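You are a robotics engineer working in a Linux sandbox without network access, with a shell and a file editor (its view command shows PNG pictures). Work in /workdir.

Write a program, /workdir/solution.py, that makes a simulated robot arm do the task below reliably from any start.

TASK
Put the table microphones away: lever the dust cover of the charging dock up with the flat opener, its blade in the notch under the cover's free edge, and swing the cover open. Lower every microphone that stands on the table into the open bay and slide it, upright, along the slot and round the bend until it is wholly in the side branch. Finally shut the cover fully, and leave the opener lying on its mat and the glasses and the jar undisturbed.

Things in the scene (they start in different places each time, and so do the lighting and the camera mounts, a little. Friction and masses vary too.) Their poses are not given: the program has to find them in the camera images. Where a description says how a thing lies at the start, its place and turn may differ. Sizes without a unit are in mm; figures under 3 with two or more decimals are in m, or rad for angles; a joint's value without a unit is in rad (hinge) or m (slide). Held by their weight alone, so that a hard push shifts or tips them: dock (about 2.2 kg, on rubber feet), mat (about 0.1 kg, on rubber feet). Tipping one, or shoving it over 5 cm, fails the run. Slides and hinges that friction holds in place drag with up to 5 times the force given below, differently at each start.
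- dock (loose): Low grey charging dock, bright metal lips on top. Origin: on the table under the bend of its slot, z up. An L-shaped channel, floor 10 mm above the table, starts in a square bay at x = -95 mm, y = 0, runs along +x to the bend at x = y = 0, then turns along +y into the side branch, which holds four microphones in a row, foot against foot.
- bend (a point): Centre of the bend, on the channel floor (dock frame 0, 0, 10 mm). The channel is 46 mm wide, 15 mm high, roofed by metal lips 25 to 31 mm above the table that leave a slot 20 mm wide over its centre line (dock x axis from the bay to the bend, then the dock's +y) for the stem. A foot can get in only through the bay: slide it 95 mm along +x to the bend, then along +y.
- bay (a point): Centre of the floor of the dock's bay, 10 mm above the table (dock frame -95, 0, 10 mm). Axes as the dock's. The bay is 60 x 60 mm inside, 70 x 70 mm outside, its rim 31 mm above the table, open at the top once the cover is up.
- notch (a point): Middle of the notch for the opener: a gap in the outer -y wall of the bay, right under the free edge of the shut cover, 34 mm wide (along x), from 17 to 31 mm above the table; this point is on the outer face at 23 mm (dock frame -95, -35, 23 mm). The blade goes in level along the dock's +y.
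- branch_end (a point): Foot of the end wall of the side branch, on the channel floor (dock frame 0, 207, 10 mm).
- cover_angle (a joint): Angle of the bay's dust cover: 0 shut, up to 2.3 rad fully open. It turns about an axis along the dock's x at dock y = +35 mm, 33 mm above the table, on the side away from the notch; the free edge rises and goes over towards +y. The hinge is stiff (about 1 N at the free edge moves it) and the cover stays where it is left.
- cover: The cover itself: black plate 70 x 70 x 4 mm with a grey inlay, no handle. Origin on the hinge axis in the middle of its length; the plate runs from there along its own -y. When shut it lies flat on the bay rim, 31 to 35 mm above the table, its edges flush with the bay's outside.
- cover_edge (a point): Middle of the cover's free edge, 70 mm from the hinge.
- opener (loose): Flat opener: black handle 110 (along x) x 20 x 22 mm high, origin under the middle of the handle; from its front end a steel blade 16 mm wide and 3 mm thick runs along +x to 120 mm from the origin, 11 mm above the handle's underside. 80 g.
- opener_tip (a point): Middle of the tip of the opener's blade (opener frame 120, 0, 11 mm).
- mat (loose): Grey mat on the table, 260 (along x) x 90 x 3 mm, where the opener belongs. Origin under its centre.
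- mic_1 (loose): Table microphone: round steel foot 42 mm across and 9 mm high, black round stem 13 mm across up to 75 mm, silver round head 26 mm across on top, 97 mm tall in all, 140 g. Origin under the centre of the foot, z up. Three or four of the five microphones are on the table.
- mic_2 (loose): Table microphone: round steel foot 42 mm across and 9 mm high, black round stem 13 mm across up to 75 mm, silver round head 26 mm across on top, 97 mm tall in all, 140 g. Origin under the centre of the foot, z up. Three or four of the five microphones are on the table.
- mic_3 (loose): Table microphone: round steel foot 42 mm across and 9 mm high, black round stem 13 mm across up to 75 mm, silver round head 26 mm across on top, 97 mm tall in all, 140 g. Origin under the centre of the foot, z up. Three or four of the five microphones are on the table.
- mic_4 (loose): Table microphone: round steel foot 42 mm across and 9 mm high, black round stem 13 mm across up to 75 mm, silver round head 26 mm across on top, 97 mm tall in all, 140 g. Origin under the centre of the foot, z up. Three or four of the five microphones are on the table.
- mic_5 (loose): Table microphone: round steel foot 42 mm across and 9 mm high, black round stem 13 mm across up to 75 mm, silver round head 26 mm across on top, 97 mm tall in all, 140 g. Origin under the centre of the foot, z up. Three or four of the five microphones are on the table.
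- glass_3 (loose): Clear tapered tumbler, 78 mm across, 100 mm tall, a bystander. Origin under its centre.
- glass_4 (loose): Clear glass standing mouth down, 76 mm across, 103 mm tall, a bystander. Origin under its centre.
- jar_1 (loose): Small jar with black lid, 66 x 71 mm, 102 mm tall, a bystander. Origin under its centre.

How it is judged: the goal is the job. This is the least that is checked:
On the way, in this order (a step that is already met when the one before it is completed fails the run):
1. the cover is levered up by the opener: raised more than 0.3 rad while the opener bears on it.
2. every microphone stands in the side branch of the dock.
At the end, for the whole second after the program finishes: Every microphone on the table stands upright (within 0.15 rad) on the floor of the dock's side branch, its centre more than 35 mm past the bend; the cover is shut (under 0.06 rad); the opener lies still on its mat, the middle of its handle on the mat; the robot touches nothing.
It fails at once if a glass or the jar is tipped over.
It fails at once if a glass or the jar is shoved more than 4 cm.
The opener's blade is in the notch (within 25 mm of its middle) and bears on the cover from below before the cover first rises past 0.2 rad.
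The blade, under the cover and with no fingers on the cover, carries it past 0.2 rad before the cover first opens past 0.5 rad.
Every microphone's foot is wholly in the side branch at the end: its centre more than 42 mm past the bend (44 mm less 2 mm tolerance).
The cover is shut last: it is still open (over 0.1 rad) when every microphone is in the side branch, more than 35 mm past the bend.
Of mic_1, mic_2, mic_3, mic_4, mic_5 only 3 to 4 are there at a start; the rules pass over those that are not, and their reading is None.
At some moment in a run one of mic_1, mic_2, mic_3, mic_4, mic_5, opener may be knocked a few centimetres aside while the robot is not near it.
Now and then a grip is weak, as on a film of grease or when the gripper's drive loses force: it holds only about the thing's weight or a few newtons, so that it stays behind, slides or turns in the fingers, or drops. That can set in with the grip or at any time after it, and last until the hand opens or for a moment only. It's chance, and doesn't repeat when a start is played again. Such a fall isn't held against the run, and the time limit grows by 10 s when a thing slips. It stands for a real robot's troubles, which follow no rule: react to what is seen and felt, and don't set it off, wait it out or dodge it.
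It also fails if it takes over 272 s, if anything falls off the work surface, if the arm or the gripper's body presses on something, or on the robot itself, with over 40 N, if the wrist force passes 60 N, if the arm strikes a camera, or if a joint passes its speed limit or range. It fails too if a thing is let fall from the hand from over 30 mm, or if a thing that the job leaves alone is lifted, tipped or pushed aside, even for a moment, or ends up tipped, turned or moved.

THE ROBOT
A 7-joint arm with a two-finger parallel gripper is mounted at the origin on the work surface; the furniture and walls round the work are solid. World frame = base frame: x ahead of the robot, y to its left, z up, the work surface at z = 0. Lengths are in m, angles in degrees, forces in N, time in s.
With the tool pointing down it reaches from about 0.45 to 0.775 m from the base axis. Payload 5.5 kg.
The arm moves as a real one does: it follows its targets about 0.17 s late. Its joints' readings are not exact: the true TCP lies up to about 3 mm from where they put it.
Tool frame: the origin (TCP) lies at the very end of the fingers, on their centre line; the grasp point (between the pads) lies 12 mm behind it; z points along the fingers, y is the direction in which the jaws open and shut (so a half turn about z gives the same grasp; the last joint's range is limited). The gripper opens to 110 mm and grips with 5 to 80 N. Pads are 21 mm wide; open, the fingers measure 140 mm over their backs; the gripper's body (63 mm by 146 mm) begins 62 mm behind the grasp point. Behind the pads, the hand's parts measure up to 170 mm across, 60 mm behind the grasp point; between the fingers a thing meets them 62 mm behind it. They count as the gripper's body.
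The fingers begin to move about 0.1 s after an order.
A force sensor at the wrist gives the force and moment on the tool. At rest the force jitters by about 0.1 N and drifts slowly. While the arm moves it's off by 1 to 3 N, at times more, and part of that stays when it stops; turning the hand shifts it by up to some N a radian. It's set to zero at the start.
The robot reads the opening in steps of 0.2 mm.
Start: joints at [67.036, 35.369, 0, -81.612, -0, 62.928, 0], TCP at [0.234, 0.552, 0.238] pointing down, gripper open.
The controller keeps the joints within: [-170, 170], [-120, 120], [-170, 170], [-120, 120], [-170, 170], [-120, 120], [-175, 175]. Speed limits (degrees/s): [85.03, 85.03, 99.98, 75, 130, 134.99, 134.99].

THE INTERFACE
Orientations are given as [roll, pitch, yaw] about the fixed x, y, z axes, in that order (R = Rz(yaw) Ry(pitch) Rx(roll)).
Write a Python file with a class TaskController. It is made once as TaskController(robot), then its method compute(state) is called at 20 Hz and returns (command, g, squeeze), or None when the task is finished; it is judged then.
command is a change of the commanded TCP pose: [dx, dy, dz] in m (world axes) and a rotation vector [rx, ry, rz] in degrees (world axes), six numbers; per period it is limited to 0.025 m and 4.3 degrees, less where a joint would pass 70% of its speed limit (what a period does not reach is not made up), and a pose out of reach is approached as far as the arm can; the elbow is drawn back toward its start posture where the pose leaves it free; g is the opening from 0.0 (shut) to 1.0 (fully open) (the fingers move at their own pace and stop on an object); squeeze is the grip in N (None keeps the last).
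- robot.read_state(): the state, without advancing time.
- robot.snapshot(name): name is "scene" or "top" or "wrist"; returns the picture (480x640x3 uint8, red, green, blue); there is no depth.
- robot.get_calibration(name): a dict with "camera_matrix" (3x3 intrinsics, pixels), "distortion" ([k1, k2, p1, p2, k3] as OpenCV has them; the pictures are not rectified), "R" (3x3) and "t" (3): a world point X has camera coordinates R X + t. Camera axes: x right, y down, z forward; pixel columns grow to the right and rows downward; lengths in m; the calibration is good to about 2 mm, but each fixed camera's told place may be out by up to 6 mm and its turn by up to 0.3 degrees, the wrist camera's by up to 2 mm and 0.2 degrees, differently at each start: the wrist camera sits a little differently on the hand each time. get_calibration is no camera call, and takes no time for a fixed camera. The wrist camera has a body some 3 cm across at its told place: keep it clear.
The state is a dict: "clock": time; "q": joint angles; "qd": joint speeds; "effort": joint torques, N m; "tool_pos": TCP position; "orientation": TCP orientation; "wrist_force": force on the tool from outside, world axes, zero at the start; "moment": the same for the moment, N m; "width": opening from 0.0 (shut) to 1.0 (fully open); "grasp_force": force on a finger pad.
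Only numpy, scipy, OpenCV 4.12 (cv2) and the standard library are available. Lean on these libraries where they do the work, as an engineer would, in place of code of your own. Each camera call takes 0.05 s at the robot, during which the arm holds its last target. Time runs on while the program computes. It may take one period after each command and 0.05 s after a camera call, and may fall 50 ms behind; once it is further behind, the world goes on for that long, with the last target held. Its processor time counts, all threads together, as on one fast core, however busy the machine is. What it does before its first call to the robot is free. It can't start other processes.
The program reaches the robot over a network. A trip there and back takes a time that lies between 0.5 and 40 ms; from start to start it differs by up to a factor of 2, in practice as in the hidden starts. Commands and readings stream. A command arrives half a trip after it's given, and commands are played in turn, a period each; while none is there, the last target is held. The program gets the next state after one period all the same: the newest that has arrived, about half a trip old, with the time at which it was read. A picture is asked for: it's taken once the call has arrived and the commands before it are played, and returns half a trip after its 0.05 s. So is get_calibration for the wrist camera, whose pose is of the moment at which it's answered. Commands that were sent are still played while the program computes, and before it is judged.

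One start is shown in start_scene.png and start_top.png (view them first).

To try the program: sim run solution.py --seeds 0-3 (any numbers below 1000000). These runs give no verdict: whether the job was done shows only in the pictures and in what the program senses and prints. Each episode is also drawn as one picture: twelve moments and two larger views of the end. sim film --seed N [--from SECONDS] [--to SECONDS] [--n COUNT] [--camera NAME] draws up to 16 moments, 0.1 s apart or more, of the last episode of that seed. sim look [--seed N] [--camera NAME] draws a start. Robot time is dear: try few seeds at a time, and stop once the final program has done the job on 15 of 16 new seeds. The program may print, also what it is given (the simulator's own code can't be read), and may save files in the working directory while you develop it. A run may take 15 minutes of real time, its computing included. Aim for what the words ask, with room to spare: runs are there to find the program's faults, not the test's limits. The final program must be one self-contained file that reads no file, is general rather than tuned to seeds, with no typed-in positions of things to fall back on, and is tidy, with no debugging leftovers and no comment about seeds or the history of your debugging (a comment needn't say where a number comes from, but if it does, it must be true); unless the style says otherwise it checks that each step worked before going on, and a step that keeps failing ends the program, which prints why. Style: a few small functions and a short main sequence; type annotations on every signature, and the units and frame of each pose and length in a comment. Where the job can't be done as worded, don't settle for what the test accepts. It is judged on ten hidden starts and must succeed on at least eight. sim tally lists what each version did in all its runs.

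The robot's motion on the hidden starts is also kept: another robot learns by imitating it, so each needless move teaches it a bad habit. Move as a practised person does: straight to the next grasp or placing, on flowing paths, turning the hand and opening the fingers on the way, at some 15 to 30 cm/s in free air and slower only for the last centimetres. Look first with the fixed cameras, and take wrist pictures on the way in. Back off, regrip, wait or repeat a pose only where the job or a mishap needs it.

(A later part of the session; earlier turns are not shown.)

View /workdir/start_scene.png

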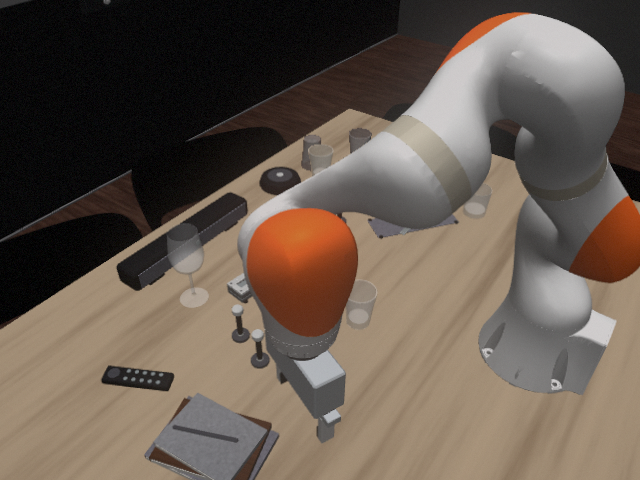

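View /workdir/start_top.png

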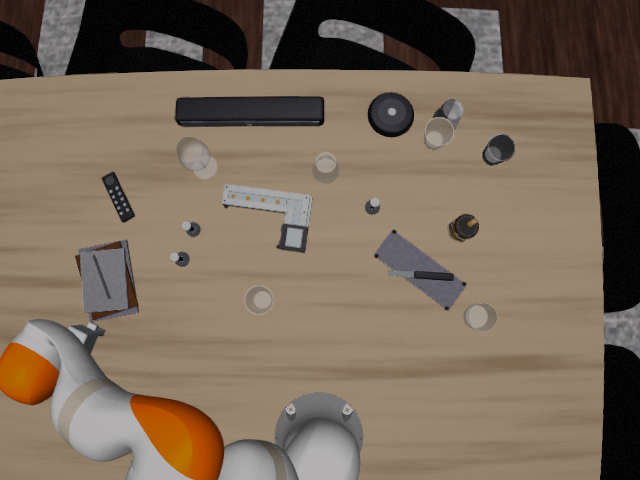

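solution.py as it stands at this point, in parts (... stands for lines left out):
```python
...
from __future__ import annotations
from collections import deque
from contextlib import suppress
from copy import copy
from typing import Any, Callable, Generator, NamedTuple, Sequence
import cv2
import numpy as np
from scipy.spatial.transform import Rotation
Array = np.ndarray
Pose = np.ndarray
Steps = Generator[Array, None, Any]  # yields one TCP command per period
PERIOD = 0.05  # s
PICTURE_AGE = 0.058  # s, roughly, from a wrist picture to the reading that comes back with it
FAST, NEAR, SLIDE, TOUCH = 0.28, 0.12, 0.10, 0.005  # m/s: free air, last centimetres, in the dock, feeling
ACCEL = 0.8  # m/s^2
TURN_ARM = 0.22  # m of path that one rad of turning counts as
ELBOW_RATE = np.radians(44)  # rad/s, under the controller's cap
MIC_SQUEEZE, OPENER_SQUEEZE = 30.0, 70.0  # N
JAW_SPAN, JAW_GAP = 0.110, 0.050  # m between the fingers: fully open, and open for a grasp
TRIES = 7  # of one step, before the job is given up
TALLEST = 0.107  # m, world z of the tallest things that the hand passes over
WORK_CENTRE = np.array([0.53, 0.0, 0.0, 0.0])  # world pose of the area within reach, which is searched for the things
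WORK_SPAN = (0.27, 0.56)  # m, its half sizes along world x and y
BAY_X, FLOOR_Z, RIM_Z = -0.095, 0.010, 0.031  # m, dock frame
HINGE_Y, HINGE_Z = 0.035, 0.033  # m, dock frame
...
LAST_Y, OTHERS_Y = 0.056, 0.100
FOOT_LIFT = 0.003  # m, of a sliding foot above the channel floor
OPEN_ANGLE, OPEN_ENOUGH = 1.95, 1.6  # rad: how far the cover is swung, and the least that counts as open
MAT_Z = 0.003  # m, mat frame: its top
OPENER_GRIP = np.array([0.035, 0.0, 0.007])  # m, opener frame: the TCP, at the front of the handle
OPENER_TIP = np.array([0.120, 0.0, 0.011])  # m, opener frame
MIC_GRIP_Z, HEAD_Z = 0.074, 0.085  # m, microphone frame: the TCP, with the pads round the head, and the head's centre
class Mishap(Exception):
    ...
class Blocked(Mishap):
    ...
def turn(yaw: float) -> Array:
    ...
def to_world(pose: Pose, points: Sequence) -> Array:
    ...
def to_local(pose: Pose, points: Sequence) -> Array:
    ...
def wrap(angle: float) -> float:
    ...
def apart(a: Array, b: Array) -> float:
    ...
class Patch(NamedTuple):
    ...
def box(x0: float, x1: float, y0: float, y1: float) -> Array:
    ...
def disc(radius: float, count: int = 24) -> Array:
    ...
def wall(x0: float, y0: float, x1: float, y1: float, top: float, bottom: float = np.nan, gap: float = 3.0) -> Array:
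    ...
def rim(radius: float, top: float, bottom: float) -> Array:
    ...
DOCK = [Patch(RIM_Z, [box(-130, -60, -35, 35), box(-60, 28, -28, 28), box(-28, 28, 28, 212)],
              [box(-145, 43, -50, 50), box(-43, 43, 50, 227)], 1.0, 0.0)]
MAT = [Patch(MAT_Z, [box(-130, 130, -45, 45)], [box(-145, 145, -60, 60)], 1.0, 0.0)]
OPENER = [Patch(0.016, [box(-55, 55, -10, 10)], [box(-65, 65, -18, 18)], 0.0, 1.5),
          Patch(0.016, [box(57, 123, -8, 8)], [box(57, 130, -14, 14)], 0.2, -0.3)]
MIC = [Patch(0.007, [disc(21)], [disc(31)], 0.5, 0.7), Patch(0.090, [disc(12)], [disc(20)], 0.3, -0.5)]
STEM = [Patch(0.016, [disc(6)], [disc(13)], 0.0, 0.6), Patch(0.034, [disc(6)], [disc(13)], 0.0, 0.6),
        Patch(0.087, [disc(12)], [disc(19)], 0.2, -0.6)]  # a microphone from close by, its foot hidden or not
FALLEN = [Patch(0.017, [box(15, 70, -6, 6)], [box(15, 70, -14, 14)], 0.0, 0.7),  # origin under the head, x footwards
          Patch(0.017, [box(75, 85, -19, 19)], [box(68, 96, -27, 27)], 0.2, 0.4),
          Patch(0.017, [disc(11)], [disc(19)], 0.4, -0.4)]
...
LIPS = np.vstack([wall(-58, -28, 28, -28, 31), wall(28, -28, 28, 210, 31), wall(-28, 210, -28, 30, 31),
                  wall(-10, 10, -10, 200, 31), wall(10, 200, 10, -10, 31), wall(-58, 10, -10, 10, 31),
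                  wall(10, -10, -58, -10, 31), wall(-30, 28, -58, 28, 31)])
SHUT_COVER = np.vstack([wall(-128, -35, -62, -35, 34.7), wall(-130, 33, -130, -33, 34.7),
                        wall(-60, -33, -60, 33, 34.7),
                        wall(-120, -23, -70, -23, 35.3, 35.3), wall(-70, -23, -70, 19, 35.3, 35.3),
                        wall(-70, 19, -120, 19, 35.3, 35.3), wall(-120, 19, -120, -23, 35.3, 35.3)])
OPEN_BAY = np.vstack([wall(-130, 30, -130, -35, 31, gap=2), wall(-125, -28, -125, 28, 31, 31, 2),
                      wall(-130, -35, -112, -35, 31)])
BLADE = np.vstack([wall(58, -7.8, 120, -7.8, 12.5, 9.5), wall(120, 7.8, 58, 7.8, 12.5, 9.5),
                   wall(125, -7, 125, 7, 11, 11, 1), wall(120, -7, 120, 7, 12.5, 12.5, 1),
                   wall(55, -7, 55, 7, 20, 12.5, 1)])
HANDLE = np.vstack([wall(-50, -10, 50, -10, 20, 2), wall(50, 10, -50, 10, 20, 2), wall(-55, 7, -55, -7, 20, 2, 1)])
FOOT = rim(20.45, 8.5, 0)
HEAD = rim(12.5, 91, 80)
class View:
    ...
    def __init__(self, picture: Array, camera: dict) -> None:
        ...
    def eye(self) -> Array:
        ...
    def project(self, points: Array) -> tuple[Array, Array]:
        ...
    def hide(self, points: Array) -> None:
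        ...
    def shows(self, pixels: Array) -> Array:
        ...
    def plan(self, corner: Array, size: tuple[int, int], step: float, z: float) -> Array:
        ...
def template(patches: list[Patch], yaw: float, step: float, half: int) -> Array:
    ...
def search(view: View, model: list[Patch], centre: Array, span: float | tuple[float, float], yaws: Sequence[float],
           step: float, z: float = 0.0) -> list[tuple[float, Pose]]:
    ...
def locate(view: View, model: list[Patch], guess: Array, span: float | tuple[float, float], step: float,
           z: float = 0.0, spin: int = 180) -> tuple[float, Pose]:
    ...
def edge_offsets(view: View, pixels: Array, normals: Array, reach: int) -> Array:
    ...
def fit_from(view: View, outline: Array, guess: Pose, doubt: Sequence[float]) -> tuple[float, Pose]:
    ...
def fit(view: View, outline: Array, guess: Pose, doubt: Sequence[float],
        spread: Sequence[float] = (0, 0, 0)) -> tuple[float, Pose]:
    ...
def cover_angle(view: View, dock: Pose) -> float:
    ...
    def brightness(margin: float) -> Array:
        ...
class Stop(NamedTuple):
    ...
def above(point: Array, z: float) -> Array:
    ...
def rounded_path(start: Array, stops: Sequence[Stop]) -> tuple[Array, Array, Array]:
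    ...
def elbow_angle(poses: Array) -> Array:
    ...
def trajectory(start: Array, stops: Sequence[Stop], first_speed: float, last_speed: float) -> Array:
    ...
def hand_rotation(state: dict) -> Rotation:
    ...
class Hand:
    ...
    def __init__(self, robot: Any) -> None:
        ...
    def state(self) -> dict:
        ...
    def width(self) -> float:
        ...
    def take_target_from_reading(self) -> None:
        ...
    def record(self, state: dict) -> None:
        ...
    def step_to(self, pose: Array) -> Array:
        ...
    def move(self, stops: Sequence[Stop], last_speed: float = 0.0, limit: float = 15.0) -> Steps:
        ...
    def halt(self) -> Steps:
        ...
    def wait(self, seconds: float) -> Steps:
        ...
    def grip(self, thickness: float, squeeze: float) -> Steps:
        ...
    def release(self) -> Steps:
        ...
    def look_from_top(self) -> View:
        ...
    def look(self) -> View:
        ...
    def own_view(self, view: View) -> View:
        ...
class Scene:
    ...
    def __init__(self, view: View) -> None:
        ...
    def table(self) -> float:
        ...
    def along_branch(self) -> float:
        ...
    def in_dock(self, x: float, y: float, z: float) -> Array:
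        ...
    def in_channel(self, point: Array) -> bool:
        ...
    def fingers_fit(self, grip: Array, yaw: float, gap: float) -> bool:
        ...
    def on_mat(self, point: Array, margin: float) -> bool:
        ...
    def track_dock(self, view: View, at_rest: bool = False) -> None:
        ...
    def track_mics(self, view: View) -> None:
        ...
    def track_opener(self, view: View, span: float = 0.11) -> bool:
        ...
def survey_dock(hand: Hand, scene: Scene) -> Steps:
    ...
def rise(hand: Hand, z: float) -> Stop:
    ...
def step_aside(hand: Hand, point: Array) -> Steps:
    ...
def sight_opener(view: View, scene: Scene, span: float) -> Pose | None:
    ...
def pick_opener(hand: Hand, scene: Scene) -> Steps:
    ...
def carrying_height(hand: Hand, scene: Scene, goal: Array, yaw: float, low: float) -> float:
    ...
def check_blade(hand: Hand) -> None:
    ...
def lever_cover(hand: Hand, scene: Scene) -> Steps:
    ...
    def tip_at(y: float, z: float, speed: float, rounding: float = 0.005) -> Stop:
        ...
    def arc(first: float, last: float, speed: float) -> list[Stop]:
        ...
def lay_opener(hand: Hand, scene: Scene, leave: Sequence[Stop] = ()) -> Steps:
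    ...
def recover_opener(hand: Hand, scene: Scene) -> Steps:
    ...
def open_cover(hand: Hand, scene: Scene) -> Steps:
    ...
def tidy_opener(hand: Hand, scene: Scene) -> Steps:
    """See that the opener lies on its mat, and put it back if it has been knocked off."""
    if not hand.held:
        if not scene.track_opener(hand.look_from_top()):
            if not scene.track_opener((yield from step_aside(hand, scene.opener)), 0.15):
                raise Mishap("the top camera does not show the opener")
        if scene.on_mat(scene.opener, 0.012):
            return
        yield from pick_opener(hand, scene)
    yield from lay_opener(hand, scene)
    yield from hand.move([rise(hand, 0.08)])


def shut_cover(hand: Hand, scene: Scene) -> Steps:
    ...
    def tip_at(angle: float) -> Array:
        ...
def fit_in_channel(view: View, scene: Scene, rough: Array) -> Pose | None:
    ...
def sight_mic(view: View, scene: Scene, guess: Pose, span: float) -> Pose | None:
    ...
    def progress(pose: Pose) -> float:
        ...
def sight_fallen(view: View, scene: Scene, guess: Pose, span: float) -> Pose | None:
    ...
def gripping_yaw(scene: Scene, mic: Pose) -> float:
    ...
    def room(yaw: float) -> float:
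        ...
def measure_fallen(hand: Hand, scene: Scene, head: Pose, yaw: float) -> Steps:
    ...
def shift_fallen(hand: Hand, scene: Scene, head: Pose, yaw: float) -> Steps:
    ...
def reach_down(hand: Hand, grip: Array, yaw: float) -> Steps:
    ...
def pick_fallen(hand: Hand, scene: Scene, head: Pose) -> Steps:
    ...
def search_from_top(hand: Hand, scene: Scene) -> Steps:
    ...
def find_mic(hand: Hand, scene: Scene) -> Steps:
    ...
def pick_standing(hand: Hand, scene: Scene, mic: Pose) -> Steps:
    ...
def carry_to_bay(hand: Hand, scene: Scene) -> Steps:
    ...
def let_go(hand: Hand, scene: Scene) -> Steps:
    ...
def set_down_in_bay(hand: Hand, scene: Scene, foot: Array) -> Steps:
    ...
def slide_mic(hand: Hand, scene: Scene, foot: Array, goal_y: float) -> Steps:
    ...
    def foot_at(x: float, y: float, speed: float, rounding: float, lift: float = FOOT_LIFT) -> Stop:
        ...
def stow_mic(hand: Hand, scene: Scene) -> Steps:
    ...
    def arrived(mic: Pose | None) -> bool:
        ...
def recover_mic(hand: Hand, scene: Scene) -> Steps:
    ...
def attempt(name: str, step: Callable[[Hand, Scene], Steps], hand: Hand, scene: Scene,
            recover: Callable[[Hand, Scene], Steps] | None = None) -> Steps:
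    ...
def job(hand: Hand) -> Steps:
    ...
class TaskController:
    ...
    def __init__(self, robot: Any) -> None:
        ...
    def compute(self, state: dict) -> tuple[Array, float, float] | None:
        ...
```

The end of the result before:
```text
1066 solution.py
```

```bash
cd /workdir && python3 - <<'EOF'
exec(open('edlib.py').read())
rep('''        if not scene.track_opener(hand.look_from_top()):
            if not''','''        if not scene.track_opener(hand.look_from_top()):
            hand.gap = JAW_GAP
            if not''')
save()
EOF
sim run solution.py --seeds 100-103; ls -t pics | head
```

```text
seed 100: ran (47.31 s, 0.63 s of it while the program computed)
  peaks (forces smoothed over 0.04 s; joint_speed as a share of its limit): {'wrist_N': 20.58, 'joint_speed': 0.58}
  printed:
    Done.
seed 101: ran (48.89 s, 0.56 s of it while the program computed)
  peaks (forces smoothed over 0.04 s; joint_speed as a share of its limit): {'wrist_N': 23.09, 'joint_speed': 0.59}
  printed:
    Done.
seed 102: ran (41.71 s, 0.55 s of it while the program computed)
  peaks (forces smoothed over 0.04 s; joint_speed as a share of its limit): {'wrist_N': 23.49, 'joint_speed': 0.58}
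  printed:
    Done.
seed 103: ran (52.54 s, 0.57 s of it while the program computed)
  peaks (forces smoothed over 0.04 s; joint_speed as a share of its limit): {'wrist_N': 20.64, 'joint_speed': 0.53}
  printed:
    Opening the cover, at 6.8 s: it slipped out of the fingers.
    Opening the cover, at 12.4 s: the cover did not rise.
    Done.
seed 100 drawn, picture: /workdir/pics/film_44_100.png
seed 101 drawn, picture: /workdir/pics/film_44_101.png
seed 102 drawn, picture: /workdir/pics/film_44_102.png
seed 103 drawn, picture: /workdir/pics/film_44_103.png
4 run
film_44_103.png
film_44_102.png
film_44_101.png
film_44_100.png
film_40_17.png
film_40_16.png
film_40_15.png
film_40_11.png
film_36_15.png
film_36_14.png
```

View /workdir/pics/film_44_100.png

View /workdir/pics/film_44_101.png

View /workdir/pics/film_44_102.png

View /workdir/pics/film_44_103.png

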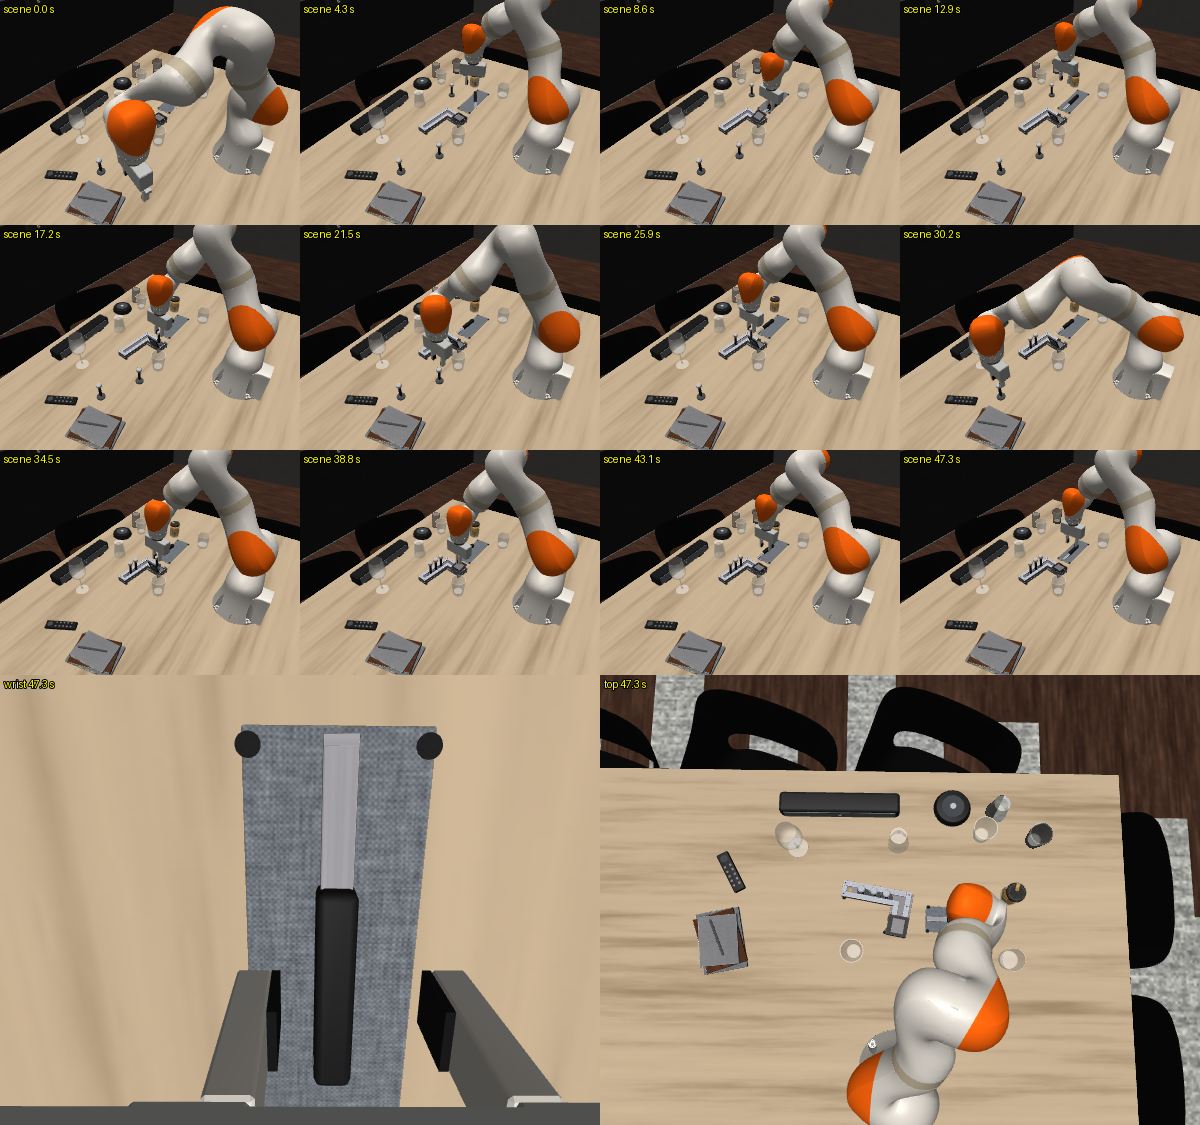

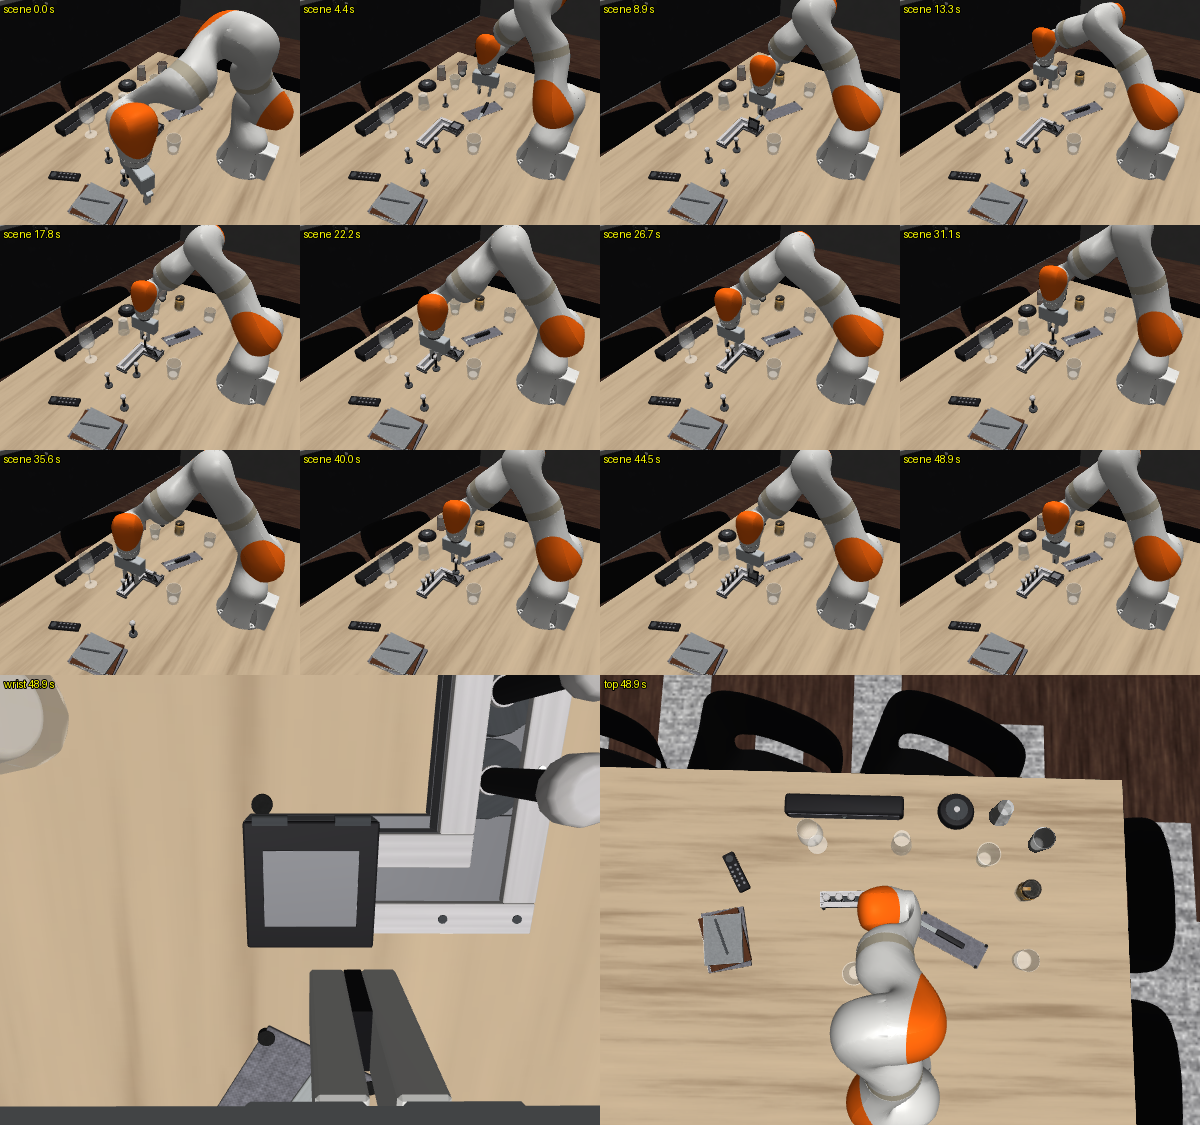

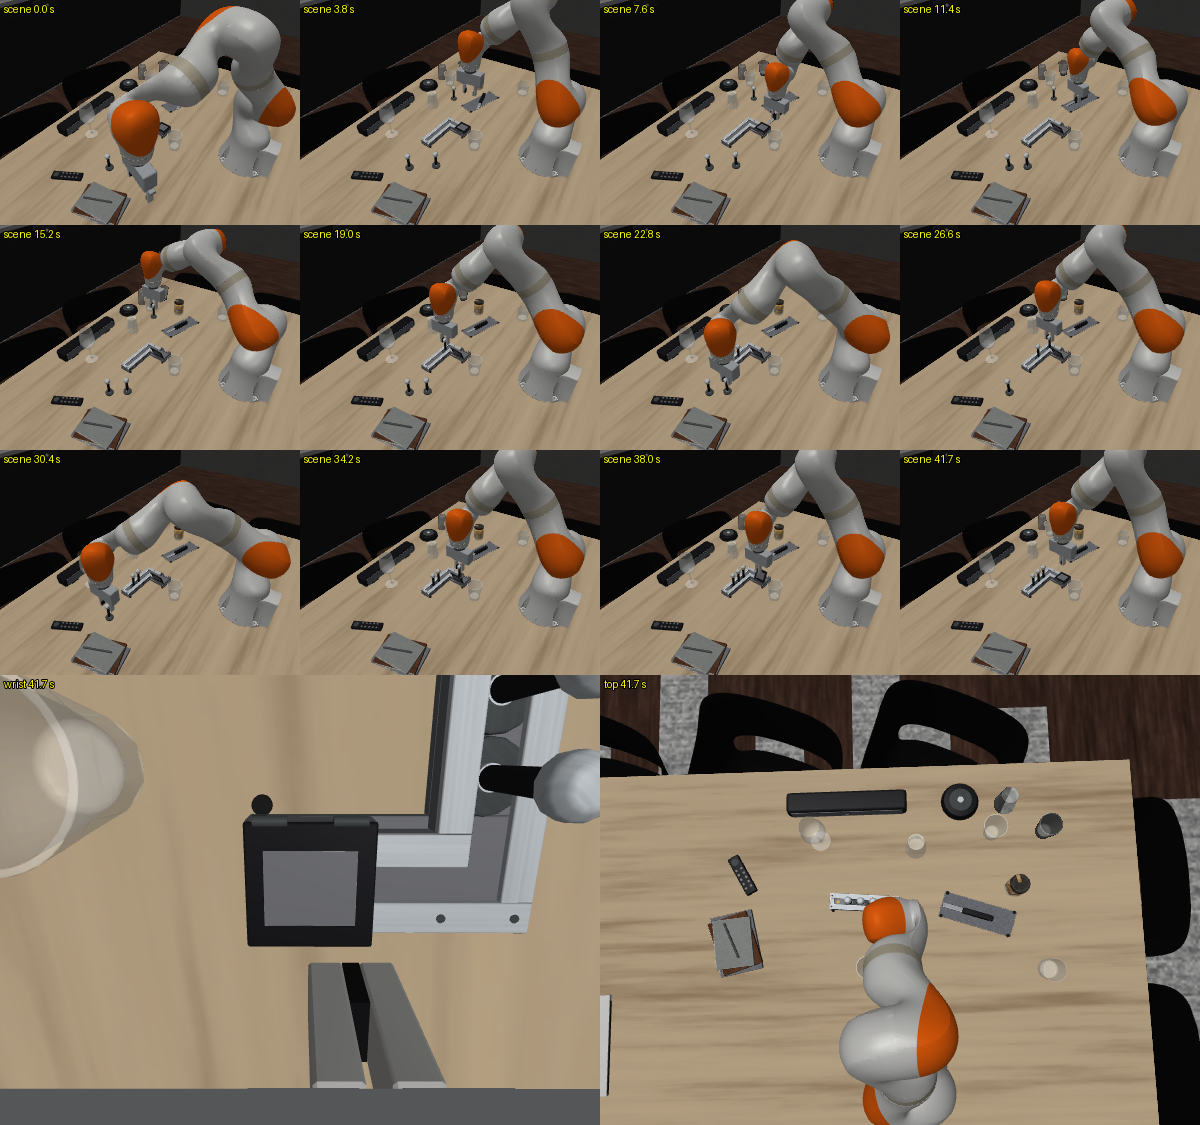

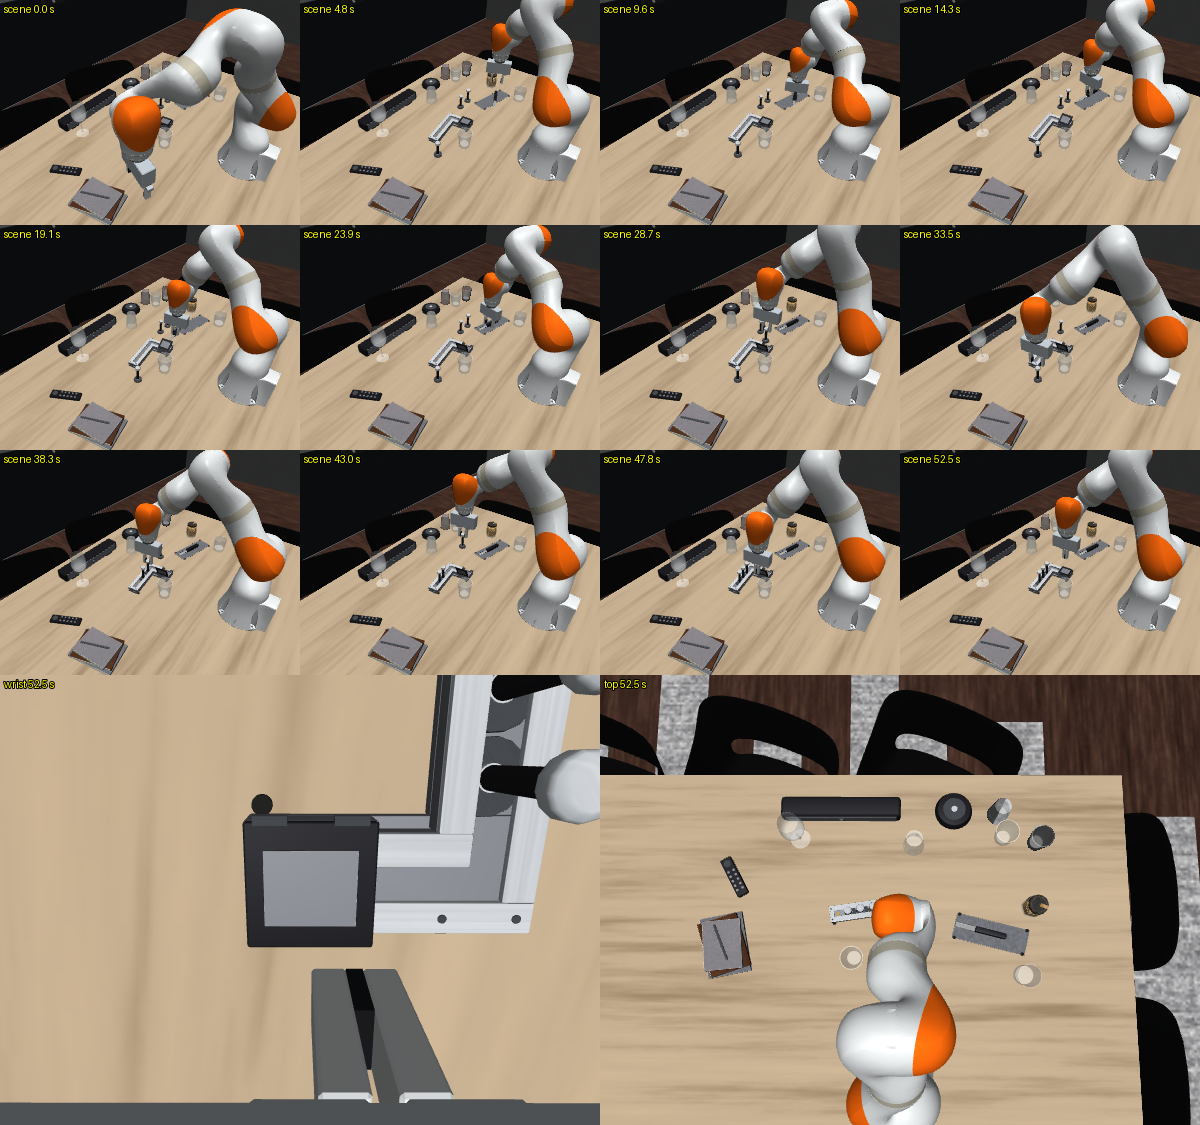

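```bash
cd /workdir && sim film --seed 103 --from 5.8 --to 13.3 --n 16 --camera wrist; sim film --seed 100 --from 12 --to 42 --n 12 --camera top
```

```text
picture: /workdir/pics/part_2_103.png
picture: /workdir/pics/part_3_100.png
```

View /workdir/pics/part_2_103.png

View /workdir/pics/part_3_100.png

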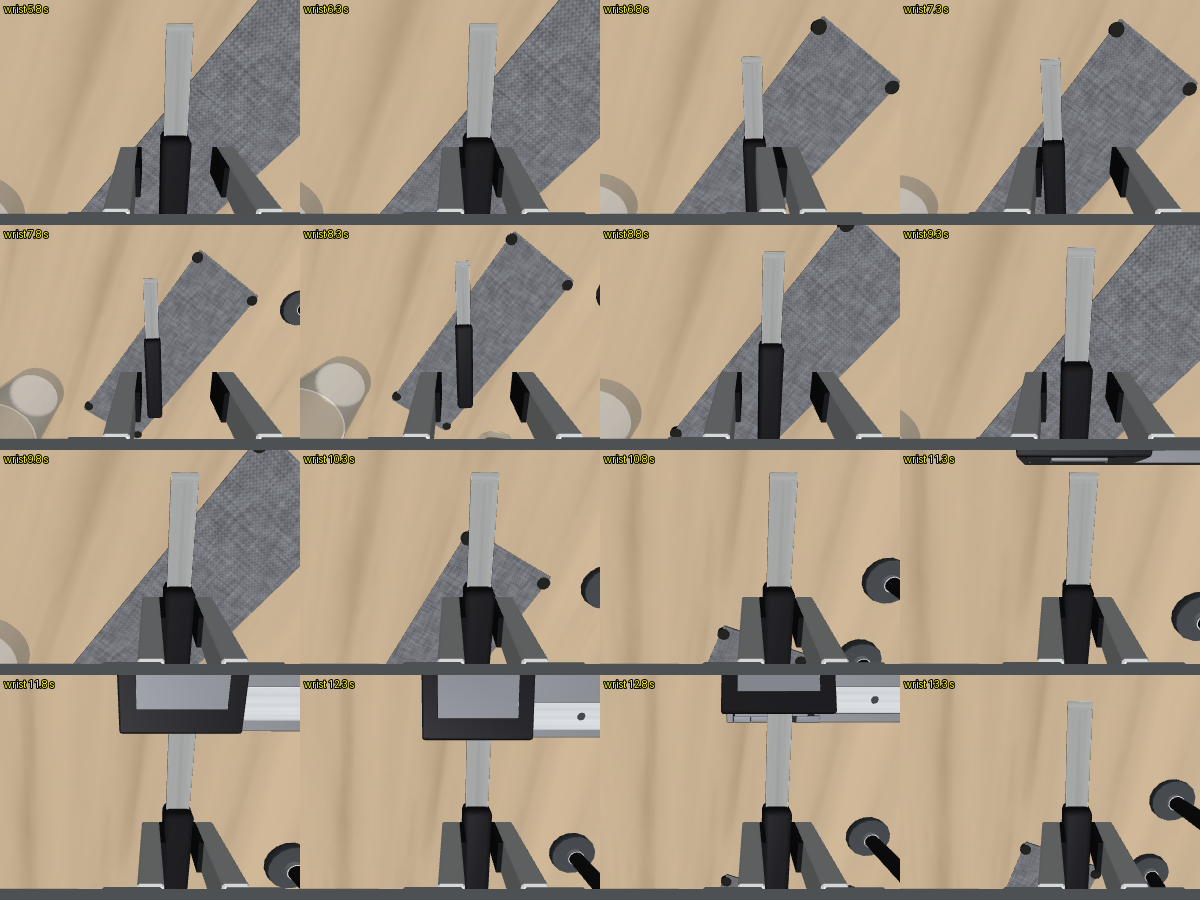

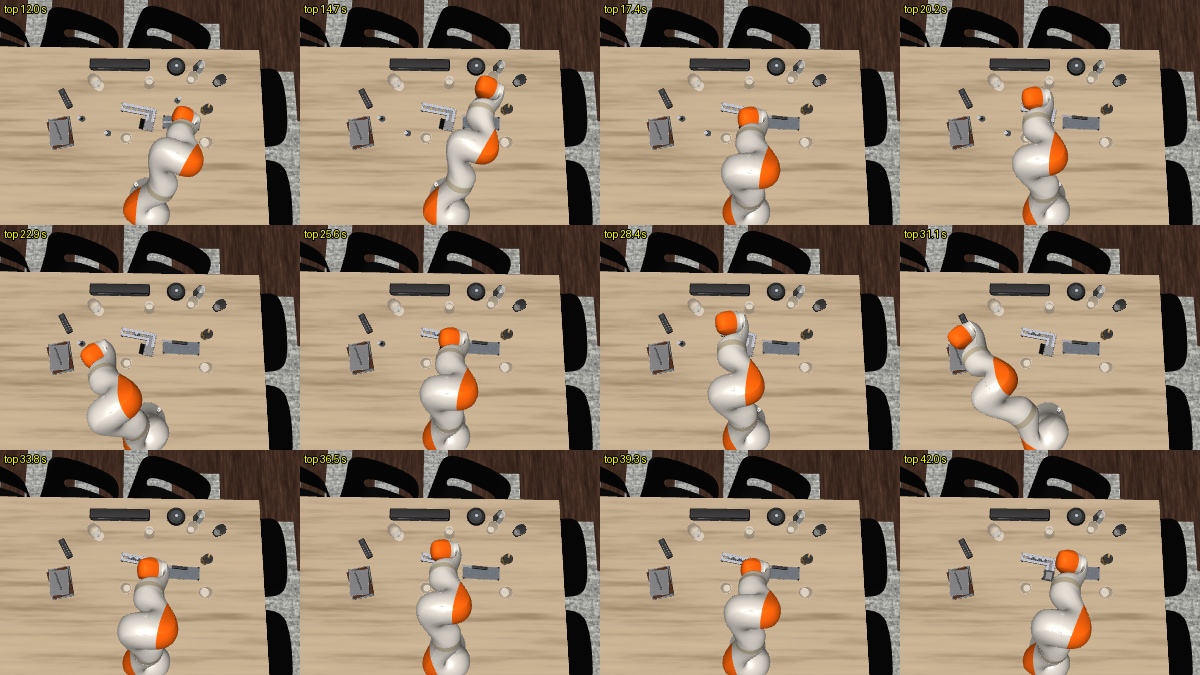

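```bash
cd /workdir && sim run solution.py --seeds 104-107
```

```text
seed 104: ran (53.93 s, 1.05 s of it while the program computed)
  peaks (forces smoothed over 0.04 s; joint_speed as a share of its limit): {'wrist_N': 20.92, 'joint_speed': 0.58}
  printed:
    Stowing a microphone, at 40.7 s: it slipped out of the fingers.
    Done.
seed 105: ran (42.08 s, 0.57 s of it while the program computed)
  peaks (forces smoothed over 0.04 s; joint_speed as a share of its limit): {'wrist_N': 21.38, 'joint_speed': 0.58}
  printed:
    Done.
seed 106: ran (50.57 s, 0.58 s of it while the program computed)
  peaks (forces smoothed over 0.04 s; joint_speed as a share of its limit): {'wrist_N': 21.7, 'joint_speed': 0.57}
  printed:
    Done.
seed 107: ran (53.13 s, 0.58 s of it while the program computed)
  peaks (forces smoothed over 0.04 s; joint_speed as a share of its limit): {'wrist_N': 22.53, 'joint_speed': 0.58}
  printed:
    Stowing a microphone, at 17.6 s: it has shifted in the fingers.
    Done.
seed 104 drawn, picture: /workdir/pics/film_48_104.png
seed 105 drawn, picture: /workdir/pics/film_48_105.png
seed 106 drawn, picture: /workdir/pics/film_48_106.png
seed 107 drawn, picture: /workdir/pics/film_48_107.png
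4 run
```

View /workdir/pics/film_48_104.png

View /workdir/pics/film_48_105.png

View /workdir/pics/film_48_106.png

View /workdir/pics/film_48_107.png

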